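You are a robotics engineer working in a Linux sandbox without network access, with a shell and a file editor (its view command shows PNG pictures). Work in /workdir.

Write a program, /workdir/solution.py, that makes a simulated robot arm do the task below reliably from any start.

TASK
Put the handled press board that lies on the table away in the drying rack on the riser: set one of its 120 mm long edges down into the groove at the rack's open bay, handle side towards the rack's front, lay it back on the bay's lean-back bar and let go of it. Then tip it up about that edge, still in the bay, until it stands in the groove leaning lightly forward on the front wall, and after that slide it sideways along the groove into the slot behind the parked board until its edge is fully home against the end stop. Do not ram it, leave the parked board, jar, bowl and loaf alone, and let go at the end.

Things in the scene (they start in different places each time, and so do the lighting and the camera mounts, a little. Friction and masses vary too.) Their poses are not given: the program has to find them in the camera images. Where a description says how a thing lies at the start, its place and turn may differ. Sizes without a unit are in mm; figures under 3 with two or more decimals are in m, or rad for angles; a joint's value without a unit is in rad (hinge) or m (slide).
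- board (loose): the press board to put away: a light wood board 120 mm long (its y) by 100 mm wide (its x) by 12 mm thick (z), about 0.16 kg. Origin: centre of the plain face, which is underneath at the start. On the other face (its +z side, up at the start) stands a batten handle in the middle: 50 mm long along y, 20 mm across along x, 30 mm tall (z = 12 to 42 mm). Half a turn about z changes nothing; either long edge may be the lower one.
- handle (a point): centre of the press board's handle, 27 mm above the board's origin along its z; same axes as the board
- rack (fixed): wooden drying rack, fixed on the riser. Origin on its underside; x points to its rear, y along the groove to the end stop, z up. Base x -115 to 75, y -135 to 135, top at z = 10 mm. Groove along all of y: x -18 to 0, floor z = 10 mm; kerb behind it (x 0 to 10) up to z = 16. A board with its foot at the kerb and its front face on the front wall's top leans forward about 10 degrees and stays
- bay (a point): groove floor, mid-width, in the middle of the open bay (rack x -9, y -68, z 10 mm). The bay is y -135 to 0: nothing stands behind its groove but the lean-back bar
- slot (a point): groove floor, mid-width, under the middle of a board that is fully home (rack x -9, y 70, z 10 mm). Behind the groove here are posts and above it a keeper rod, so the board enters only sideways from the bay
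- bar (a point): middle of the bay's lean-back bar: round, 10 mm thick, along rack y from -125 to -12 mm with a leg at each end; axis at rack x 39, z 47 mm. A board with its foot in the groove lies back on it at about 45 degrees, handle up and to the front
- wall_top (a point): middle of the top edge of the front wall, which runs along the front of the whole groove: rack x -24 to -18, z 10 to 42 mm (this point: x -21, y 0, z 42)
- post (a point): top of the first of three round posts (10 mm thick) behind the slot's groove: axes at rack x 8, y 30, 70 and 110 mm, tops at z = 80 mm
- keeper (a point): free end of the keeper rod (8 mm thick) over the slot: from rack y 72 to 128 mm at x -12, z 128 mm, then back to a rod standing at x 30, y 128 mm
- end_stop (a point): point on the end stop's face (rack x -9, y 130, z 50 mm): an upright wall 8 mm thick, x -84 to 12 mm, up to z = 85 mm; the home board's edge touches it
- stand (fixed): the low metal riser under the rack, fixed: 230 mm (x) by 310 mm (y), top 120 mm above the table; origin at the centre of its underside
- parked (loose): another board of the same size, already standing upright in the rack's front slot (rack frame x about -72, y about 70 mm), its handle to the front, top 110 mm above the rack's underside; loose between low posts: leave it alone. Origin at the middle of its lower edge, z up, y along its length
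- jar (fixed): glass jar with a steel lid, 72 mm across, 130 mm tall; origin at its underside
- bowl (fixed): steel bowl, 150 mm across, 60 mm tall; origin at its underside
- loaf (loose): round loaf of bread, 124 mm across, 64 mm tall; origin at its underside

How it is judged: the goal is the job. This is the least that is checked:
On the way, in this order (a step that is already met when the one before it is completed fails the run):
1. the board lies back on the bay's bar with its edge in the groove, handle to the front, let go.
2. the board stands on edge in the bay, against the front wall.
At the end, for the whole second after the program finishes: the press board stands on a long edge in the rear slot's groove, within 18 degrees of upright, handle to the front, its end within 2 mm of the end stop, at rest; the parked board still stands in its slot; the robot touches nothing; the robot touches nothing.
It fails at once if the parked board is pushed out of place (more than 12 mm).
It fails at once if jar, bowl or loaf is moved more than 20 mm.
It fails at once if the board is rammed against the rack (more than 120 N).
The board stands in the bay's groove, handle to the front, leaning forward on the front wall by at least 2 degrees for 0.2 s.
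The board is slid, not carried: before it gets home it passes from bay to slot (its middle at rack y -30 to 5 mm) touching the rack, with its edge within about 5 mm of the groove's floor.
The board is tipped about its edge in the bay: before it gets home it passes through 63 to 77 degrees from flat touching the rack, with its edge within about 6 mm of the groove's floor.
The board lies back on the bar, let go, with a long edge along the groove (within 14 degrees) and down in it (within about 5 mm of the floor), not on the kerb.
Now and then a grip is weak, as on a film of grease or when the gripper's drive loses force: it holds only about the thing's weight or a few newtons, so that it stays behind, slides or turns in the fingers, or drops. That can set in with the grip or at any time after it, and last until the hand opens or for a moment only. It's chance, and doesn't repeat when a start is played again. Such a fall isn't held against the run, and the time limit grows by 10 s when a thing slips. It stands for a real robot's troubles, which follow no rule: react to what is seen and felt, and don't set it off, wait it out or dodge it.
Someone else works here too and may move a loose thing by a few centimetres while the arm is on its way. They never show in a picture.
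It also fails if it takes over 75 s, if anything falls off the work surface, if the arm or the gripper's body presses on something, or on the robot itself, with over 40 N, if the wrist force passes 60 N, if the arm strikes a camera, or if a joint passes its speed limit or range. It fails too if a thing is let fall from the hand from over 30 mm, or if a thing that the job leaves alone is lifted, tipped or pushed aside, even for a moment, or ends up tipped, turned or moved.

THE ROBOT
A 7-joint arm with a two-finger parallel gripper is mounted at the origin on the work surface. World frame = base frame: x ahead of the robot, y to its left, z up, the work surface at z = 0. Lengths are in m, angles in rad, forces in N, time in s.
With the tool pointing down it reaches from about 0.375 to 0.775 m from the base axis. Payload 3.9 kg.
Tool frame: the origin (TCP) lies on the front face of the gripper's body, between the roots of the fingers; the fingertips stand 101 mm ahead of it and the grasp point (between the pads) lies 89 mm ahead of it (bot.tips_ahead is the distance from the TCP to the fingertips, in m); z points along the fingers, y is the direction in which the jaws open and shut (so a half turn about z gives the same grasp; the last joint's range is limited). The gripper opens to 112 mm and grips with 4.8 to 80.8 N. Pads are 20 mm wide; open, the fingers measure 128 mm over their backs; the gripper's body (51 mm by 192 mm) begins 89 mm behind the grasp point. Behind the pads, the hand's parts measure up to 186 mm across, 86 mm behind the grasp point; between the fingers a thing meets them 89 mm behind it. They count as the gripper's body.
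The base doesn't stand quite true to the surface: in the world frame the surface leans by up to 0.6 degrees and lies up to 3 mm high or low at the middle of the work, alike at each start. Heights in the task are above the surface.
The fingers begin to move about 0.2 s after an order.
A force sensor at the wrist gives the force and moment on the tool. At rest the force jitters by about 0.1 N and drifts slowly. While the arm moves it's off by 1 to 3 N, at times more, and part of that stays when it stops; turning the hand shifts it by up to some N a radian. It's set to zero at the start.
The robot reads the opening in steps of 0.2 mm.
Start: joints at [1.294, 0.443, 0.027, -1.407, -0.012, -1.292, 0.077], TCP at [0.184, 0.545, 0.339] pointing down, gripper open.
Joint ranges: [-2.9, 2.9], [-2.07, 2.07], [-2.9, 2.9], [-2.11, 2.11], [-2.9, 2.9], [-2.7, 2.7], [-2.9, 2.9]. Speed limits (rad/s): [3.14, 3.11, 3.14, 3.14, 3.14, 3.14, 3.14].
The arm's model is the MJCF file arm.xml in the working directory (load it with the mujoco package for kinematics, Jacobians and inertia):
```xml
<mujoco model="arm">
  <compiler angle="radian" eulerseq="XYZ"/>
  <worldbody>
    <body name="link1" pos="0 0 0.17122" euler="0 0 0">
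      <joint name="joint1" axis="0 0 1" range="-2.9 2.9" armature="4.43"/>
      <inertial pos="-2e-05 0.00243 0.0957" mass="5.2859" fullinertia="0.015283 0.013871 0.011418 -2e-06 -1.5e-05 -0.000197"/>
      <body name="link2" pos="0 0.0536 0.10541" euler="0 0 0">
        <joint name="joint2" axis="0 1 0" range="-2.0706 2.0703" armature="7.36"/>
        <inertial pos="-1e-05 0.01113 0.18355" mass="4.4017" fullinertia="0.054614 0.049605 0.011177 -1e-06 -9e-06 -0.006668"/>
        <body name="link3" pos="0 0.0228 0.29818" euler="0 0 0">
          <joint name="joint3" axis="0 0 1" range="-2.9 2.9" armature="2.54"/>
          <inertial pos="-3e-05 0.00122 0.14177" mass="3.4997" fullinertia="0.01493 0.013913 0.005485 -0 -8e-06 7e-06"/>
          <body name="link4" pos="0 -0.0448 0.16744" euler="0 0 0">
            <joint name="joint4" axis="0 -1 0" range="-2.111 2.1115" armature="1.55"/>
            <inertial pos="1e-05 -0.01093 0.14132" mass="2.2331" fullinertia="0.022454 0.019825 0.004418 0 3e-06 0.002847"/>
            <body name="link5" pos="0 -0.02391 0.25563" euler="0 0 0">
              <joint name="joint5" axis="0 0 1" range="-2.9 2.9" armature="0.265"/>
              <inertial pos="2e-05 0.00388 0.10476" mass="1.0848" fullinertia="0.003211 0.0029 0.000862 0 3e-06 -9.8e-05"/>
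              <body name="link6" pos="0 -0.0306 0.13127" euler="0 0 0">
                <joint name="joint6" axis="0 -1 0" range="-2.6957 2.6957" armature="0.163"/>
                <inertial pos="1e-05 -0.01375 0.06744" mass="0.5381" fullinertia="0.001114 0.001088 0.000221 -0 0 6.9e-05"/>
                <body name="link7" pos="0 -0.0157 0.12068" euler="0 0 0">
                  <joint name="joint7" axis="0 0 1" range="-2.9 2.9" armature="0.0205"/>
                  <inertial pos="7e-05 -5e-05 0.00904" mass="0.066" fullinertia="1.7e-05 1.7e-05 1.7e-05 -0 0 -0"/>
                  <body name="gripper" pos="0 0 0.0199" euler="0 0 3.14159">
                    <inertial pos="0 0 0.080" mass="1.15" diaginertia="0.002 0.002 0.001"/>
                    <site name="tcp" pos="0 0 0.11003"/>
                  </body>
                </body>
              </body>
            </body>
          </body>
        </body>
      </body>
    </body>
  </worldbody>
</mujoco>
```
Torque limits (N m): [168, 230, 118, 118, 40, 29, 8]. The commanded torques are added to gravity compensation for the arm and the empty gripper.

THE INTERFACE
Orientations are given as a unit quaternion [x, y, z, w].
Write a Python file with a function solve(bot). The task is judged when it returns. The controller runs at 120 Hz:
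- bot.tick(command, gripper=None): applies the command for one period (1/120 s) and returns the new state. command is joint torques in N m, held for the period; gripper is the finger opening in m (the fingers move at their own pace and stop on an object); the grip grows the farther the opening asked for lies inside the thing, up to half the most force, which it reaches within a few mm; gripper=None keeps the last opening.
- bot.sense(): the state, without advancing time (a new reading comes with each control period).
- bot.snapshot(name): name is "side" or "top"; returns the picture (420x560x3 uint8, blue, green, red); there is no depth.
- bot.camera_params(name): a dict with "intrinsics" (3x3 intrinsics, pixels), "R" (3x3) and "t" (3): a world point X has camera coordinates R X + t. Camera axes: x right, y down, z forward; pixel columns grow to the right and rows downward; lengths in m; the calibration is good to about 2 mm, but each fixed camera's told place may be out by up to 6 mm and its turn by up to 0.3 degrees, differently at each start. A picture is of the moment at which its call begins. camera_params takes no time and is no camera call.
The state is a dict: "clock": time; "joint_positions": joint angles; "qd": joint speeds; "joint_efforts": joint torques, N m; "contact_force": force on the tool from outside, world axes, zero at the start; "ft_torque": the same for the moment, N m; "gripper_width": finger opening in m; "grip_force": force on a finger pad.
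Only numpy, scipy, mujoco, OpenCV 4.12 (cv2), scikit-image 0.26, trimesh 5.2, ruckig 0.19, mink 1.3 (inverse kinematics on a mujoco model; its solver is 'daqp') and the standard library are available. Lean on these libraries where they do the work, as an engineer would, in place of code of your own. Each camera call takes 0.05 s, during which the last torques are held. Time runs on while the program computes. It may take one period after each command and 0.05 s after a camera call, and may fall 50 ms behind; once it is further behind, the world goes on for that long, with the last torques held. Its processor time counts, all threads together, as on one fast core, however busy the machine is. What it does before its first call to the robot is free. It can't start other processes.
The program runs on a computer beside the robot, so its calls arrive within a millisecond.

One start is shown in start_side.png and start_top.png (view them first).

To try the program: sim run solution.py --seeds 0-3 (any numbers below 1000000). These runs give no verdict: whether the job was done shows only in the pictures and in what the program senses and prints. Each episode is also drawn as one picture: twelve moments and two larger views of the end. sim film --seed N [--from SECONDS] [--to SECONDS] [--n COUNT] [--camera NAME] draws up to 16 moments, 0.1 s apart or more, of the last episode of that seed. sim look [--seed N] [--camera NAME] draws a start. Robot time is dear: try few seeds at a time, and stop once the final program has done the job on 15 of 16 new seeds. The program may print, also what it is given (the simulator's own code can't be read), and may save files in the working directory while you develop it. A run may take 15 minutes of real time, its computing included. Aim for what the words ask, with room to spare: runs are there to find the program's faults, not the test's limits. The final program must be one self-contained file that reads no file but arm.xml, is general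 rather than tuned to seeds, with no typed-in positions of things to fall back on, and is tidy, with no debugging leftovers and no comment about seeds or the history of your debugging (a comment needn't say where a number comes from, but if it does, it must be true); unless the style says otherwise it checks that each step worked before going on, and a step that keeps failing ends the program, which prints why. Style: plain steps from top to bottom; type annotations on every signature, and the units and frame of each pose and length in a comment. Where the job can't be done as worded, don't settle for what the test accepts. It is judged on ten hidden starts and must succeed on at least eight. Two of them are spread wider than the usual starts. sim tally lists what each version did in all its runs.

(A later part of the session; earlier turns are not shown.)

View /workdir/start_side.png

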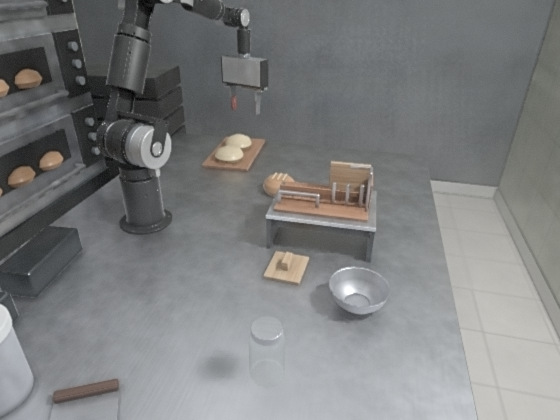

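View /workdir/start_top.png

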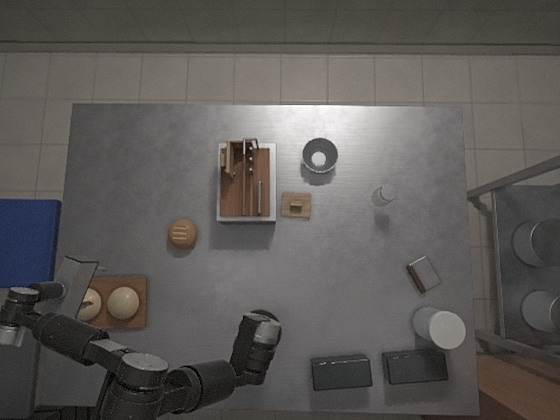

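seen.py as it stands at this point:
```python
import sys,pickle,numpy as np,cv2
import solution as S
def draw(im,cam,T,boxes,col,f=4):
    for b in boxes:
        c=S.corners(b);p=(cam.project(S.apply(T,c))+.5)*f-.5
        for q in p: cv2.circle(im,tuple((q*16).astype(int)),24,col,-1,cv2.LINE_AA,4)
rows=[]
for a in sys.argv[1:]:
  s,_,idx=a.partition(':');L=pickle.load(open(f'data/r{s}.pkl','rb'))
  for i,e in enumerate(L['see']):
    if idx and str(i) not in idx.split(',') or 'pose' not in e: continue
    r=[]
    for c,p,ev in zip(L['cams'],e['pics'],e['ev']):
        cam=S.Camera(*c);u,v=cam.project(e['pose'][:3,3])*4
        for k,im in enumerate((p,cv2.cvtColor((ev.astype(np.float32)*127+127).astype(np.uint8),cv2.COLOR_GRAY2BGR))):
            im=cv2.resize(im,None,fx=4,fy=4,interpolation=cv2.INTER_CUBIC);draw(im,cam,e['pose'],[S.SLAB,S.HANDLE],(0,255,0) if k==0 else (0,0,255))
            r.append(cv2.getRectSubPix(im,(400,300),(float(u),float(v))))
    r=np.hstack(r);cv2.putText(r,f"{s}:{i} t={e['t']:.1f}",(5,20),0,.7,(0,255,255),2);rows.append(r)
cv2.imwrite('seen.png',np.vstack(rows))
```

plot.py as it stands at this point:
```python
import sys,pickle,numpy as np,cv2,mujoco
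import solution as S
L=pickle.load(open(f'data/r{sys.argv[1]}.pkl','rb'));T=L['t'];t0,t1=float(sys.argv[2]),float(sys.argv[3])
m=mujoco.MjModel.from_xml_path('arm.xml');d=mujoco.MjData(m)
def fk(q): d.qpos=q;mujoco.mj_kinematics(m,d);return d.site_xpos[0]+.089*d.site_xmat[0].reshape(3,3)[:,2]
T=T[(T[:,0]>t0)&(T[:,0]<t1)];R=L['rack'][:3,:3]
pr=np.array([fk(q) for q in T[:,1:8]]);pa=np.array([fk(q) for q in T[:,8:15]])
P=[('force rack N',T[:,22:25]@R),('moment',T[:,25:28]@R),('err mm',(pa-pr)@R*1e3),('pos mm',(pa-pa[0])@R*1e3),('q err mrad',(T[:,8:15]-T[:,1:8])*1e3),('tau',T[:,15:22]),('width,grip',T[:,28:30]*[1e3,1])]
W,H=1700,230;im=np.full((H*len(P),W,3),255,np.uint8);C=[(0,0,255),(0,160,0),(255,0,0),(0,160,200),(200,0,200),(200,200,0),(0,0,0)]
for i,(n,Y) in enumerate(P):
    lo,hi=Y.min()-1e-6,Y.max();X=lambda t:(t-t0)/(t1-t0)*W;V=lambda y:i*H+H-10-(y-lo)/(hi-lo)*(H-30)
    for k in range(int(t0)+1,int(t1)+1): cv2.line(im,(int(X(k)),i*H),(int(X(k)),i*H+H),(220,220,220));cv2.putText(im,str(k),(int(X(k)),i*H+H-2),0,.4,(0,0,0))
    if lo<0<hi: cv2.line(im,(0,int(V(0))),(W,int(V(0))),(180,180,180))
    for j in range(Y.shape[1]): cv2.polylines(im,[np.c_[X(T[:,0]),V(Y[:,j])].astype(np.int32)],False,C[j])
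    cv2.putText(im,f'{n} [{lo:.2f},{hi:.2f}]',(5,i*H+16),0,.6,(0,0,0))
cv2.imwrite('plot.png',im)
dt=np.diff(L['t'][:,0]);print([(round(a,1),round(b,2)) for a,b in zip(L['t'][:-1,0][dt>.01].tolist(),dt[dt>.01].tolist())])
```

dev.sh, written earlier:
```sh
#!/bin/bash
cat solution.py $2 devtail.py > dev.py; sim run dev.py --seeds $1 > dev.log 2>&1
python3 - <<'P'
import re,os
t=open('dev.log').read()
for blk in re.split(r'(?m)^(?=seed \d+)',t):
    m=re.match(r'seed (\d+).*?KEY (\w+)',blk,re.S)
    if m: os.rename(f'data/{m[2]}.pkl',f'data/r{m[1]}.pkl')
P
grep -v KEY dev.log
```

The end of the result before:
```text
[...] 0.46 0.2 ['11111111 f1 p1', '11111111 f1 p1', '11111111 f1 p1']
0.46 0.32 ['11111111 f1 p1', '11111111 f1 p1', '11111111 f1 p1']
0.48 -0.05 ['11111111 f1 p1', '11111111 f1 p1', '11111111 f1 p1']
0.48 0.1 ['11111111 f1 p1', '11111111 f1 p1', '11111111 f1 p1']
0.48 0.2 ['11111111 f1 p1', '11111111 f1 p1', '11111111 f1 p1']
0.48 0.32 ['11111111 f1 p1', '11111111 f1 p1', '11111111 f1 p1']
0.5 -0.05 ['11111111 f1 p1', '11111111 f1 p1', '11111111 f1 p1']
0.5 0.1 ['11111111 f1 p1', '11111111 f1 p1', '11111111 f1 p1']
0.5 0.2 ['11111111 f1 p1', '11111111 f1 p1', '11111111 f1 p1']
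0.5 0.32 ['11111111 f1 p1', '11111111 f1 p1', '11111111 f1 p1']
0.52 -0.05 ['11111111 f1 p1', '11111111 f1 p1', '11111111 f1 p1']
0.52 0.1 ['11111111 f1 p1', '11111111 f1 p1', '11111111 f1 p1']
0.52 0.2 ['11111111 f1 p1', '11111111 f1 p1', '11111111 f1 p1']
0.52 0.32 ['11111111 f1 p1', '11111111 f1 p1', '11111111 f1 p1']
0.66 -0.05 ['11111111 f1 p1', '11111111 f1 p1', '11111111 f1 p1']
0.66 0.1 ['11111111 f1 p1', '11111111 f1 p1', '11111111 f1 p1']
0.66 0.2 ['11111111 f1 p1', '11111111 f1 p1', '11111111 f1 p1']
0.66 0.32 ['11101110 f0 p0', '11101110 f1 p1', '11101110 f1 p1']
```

```bash
cd /workdir; ./dev.sh 2; ./dev.sh 4-8
```

```text
seed 2: ran (42.38 s)
  peaks (forces smoothed over 0.04 s; joint_speed as a share of its limit): {'wrist_N': 8.97, 'joint_speed': 0.89}; upsets: ['board was moved 19 mm at 5.2 s']
  printed:
       rack [0.595 0.002 0.121] -100 board [ 0.558 -0.155] gap 0.11 t 2.1
       see 6.2 agree 0.92 foot [ 145.7  -36.9 -120. ] ang 0.0 ydir [-51.7   0. ] moved [18. -9.  0.]
    The board has been moved; following it.
       see 7.2 agree 0.92 foot [ 144.7  -36.  -120. ] ang 0.0 ydir [-51.1   0. ] moved [ 0. -0.  0.]
       grasp w 0.02 open 0.052 at 9.6 force 40
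       see 14.6 agree 0.94 foot [ -1.9 -65.1  51.1] ang 55.0 ydir [-0.2  0.1] moved [-49. 151. 212.]
       touch 2.5 at 16.9 hand in rack [ -3.5 -66.9  87.2]
       touch 2.5 at 18.8 hand in rack [ -1.5 -66.9  69. ]
       touch 3.0 at 19.9 hand in rack [  9.4 -66.9  68.3]
       see 21.8 agree 0.95 foot [ -8.8 -67.    7.7] ang 43.6 ydir [-0.4 -1.9] moved [ -1.  -1. -50.]
    21.8 s: lay the board on the bar: done
       touch 3.5 at 28.9 hand in rack [-39.5 -65.6  97. ]
       see 30.2 agree 0.96 foot [  0. -66.  12.] ang 101.6 ydir [0. 0.] moved [ 6. 37. 19.]
    30.2 s: tip the board up: done
       touch 6.5 at 37.5 hand in rack [-17.9  -2.   73.9]
       see 40.7 agree 0.68 foot [-4.  69.7 12. ] ang 99.8 ydir [0. 0.] moved [134. -20.   0.]
    40.7 s: slide the board home: done
       groove_shift -1.0
seed 2 drawn, picture: /workdir/pics/film_25_2.png
1 run
seed 4: ran (41.25 s)
  peaks (forces smoothed over 0.04 s; joint_speed as a share of its limit): {'wrist_N': 8.56, 'joint_speed': 0.63}
  printed:
       rack [0.55  0.187 0.119] -100 board [ 0.445 -0.143] gap 0.12 t 2.1
       see 6.0 agree 0.97 foot [ 291.2  -44.8 -120. ] ang 0.0 ydir [3.8 0. ] moved [0. 3. 0.]
       grasp w 0.02 open 0.06 at 8.6 force 40
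       see 13.2 agree 0.91 foot [  0.5 -66.5  57.7] ang 55.0 ydir [ 1.  -0.7] moved [ 35. 311. 219.]
       touch 2.5 at 15.7 hand in rack [ -6.  -65.5  80.6]
       touch 2.5 at 17.0 hand in rack [ -4.  -65.5  68.8]
       see 20.2 agree 0.89 foot [ -7.9 -65.3  12.2] ang 45.0 ydir [-0.1  0.5] moved [  1.   2. -51.]
    20.2 s: lay the board on the bar: done
       touch 3.5 at 27.5 hand in rack [-43.9 -65.5  95.3]
       see 28.8 agree 0.96 foot [ -4.  -64.3  12. ] ang 99.5 ydir [0. 0.] moved [ 8. 39. 14.]
    28.8 s: tip the board up: done
       touch 6.5 at 36.6 hand in rack [-21.8   4.6  73.9]
       see 39.5 agree 0.63 foot [-4.  68.4 12. ] ang 99.9 ydir [0. 0.] moved [131. -22.  -0.]
    39.5 s: slide the board home: done
       groove_shift -5.0
seed 5: ran (41.68 s)
  peaks (forces smoothed over 0.04 s; joint_speed as a share of its limit): {'wrist_N': 8.67, 'joint_speed': 0.49}
  printed:
       rack [0.574 0.076 0.121] -95 board [ 0.508 -0.292] gap 0.18 t 2.1
       see 6.2 agree 0.71 foot [ 353.3   14.7 -120. ] ang 0.0 ydir [52.5  0. ] moved [-0. -1.  0.]
       grasp w 0.02 open 0.06 at 8.7 force 40
       see 13.4 agree 0.93 foot [  0.8 -66.9  53.9] ang 55.0 ydir [ 0.3 -0.2] moved [ -3. 346. 215.]
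       touch 2.5 at 15.8 hand in rack [ -6.5 -65.1  84.4]
       touch 2.5 at 17.6 hand in rack [ -4.5 -65.1  68.1]
       touch 3.0 at 18.7 hand in rack [  6.9 -65.1  67.6]
       see 20.6 agree 0.93 foot [ -6.9 -66.6  10.5] ang 42.4 ydir [-0.3 -1.1] moved [  1.  -1. -51.]
    20.6 s: lay the board on the bar: done
       touch 3.5 at 27.9 hand in rack [-42.9 -65.8  95.7]
       see 29.2 agree 0.93 foot [  1.5 -65.4  12. ] ang 102.5 ydir [0. 0.] moved [ 4. 39. 17.]
    29.2 s: tip the board up: done
       touch 6.5 at 36.9 hand in rack [-20.9   2.8  73.9]
       see 40.0 agree 0.65 foot [-4.  67.3 12. ] ang 100.0 ydir [0. 0.] moved [132.  -9.   0.]
    40.0 s: slide the board home: done
       groove_shift -4.1
seed 6: ran (41.21 s)
  peaks (forces smoothed over 0.04 s; joint_speed as a share of its limit): {'wrist_N': 9.04, 'joint_speed': 0.66}
  printed:
       rack [0.577 0.118 0.121] -93 board [ 0.389 -0.187] gap 0.11 t 2.1
       see 6.2 agree 0.92 foot [ 298.8 -220.3 -120. ] ang 0.0 ydir [-54.4   0. ] moved [-2.  0.  0.]
       grasp w 0.02 open 0.06 at 8.7 force 40
       see 13.3 agree 0.86 foot [  0.4 -70.9  57. ] ang 55.0 ydir [-0.4  0.3] moved [117. 280. 218.]
       touch 2.5 at 15.8 hand in rack [ -4.7 -61.1  81.3]
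       touch 2.5 at 17.2 hand in rack [ -2.7 -61.1  67.9]
       touch 3.0 at 18.4 hand in rack [  8.1 -61.1  67.3]
       see 20.3 agree 0.87 foot [ -8.9 -67.2  12.2] ang 44.2 ydir [-1.  -0.5] moved [  5.   2. -51.]
    20.3 s: lay the board on the bar: done
       touch 3.5 at 27.6 hand in rack [-42.1 -66.3  96. ]
       see 28.9 agree 0.81 foot [ -4.  -65.9  12. ] ang 105.3 ydir [0. 0.] moved [ 3. 44. 13.]
    28.9 s: tip the board up: done
       touch 6.5 at 36.5 hand in rack [-20.2   1.5  73.9]
       see 39.5 agree 0.64 foot [-4.  67.2 12. ] ang 98.7 ydir [0. 0.] moved [133. -13.   1.]
    39.5 s: slide the board home: done
       groove_shift -3.4
seed 7: ran (40.56 s)
  peaks (forces smoothed over 0.04 s; joint_speed as a share of its limit): {'wrist_N': 13.62, 'joint_speed': 0.63}
  printed:
       rack [0.517 0.194 0.121] -96 board [ 0.445 -0.28 ] gap 0.13 t 2.1
       see 6.2 agree 0.80 foot [ 470.1   25.3 -120. ] ang 0.0 ydir [56.7  0. ] moved [-0.  2.  0.]
       grasp w 0.02 open 0.06 at 8.7 force 40
       see 13.7 agree 0.98 foot [  6.  -66.2  61.5] ang 55.0 ydir [-4.4  3.1] moved [  3. 444. 222.]
       touch 2.5 at 15.7 hand in rack [ -4.  -62.9  76.7]
       touch 2.5 at 16.2 hand in rack [ -2.  -62.9  75.1]
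       see 19.4 agree 0.97 foot [-10.3 -66.   13. ] ang 42.2 ydir [ 0.2 -0.4] moved [  1.   8. -56.]
    19.4 s: lay the board on the bar: done
       touch 3.5 at 26.7 hand in rack [-44.3 -65.9  95.1]
       see 28.0 agree 0.97 foot [ -4.  -64.3  12. ] ang 99.8 ydir [0. 0.] moved [ 6. 39. 15.]
    28.0 s: tip the board up: done
       touch 6.5 at 36.0 hand in rack [-22.2   6.   73.9]
       see 38.9 agree 0.81 foot [-3.9 67.9 12. ] ang 99.5 ydir [0. 0.] moved [132. -14.   0.]
    38.9 s: slide the board home: done
       groove_shift -5.4
seed 8: ran (42.53 s)
  peaks (forces smoothed over 0.04 s; joint_speed as a share of its limit): {'wrist_N': 8.56, 'joint_speed': 0.49}; upsets: ['board was moved 16 mm at 5.3 s']
  printed:
       rack [0.544 0.136 0.12 ] -84 board [ 0.352 -0.284] gap 0.09 t 2.1
       see 6.3 agree 0.96 foot [ 374.4 -178.4 -120. ] ang 0.0 ydir [56.  0.] moved [10. 12.  0.]
    The board has been moved; following it.
       see 7.2 agree 0.96 foot [ 374.4 -178.4 -120. ] ang 0.0 ydir [56.  0.] moved [0. 0. 0.]
       grasp w 0.02 open 0.06 at 9.7 force 40
       see 14.6 agree 0.92 foot [  3.6 -69.   57.4] ang 55.0 ydir [-0.3  0.2] moved [117. 368. 218.]
       touch 2.5 at 16.9 hand in rack [ -6.5 -63.   81. ]
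       touch 2.5 at 18.3 hand in rack [ -4.5 -63.   68.5]
       see 21.4 agree 0.92 foot [ -8.9 -68.6  14.3] ang 43.0 ydir [-1.1 -1.1] moved [  1.   5. -50.]
    21.4 s: lay the board on the bar: done
       touch 3.5 at 28.8 hand in rack [-44.6 -67.3  95. ]
       see 30.1 agree 0.97 foot [ -4.  -65.3  12. ] ang 104.7 ydir [-0.  0.] moved [-3. 44. 12.]
    30.1 s: tip the board up: done
       touch 6.5 at 37.9 hand in rack [-22.5   3.4  73.9]
       see 40.8 agree 0.86 foot [-1.1 68.4 12. ] ang 99.7 ydir [-0.  0.] moved [134.   8.   1.]
    40.8 s: slide the board home: done
       groove_shift -5.6
seed 4 drawn, picture: /workdir/pics/film_30_4.png
seed 5 drawn, picture: /workdir/pics/film_30_5.png
seed 6 drawn, picture: /workdir/pics/film_30_6.png
seed 7 drawn, picture: /workdir/pics/film_30_7.png
seed 8 drawn, picture: /workdir/pics/film_30_8.png
5 run
```

```bash
cd /workdir; python3 - <<'E'
import pickle,numpy as np
np.set_printoptions(suppress=True,linewidth=150)
for s in(2,4,6,7):
  L=pickle.load(open(f'data/r{s}.pkl','rb'));T=L['t'];v=np.abs(np.diff(T[:,8:15],axis=0))/np.diff(T[:,0])[:,None]
  print(s,v.max(0).round(2),T[v.argmax(0),0].round(1),np.abs(T[:,15:22]).max(0).round(),T[:,8:15].min(0).round(2),T[:,8:15].max(0).round(2), 'minGrip',[ (T[i,0].round(1),T[i+5,29].round()) for i in np.where(np.abs(np.diff(T[:,29]))>5)[0]][::2])
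E
python3 seen.py 7:1 6:1,3 8:3 4:1,4; python3 plot.py 2 20 42
```

View /workdir/seen.png

```text
2 [1.41 0.76 0.31 1.07 1.74 1.   2.81] [39.4 30.6  4.7 30.7 22.6 13.5 12.3] [127.  73.  98.  18.   5.   4.   2.] [-0.56  0.08  0.   -1.99 -0.97 -1.47 -1.73] [ 1.29  0.7   0.1  -1.31  0.77 -0.71  1.17] minGrip [(np.float64(9.5), np.float64(40.0)), (np.float64(20.1), np.float64(0.0))]
4 [1.41 0.92 0.04 1.12 1.6  1.03 2.  ] [ 3.7 20.7 11.3 29.3 21.4 12.  21.4] [38. 68. 12. 18.  3.  3.  1.] [-0.26  0.14  0.02 -1.98 -0.55 -1.91 -0.54] [ 1.29  0.91  0.05 -1.14  0.92 -0.65  1.02] minGrip [(np.float64(8.4), np.float64(40.0)), (np.float64(18.5), np.float64(0.0))]
6 [1.41 0.77 0.2  1.09 1.41 0.95 2.08] [ 3.7 29.3  4.7 29.4 21.4  9.6 10.6] [111.  47.  69.  18.   4.   4.   1.] [-0.43  0.08  0.   -2.07 -0.67 -1.73 -1.54] [ 1.29  0.81  0.08 -1.31  0.8  -0.6   0.95] minGrip [(np.float64(8.5), np.float64(40.0)), (np.float64(12.8), np.float64(13.0)), (np.float64(12.8), np.float64(11.0)), (np.float64(18.6), np.float64(0.0))]
7 [1.41 0.91 0.18 1.07 1.5  0.98 1.99] [ 3.4 19.9  4.7 28.5 20.6 19.9 20.6] [86. 65. 60. 18.  3.  5.  1.] [-0.51  0.07 -0.02 -2.01 -0.55 -1.88 -0.58] [ 1.29  0.87  0.06 -1.17  0.9  -0.73  1.06] minGrip [(np.float64(8.6), np.float64(40.0)), (np.float64(17.6), np.float64(0.0))]
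[(0.1, 0.06), (0.1, 0.06), (0.2, 0.06), (0.3, 0.06), (0.5, 0.06), (0.6, 0.06), (5.9, 0.06), (6.0, 0.06), (6.8, 0.06), (7.0, 0.06), (14.1, 0.06), (14.2, 0.06), (21.2, 0.06), (21.3, 0.06), (29.8, 0.06), (29.9, 0.06), (40.3, 0.06), (40.4, 0.06)]
```

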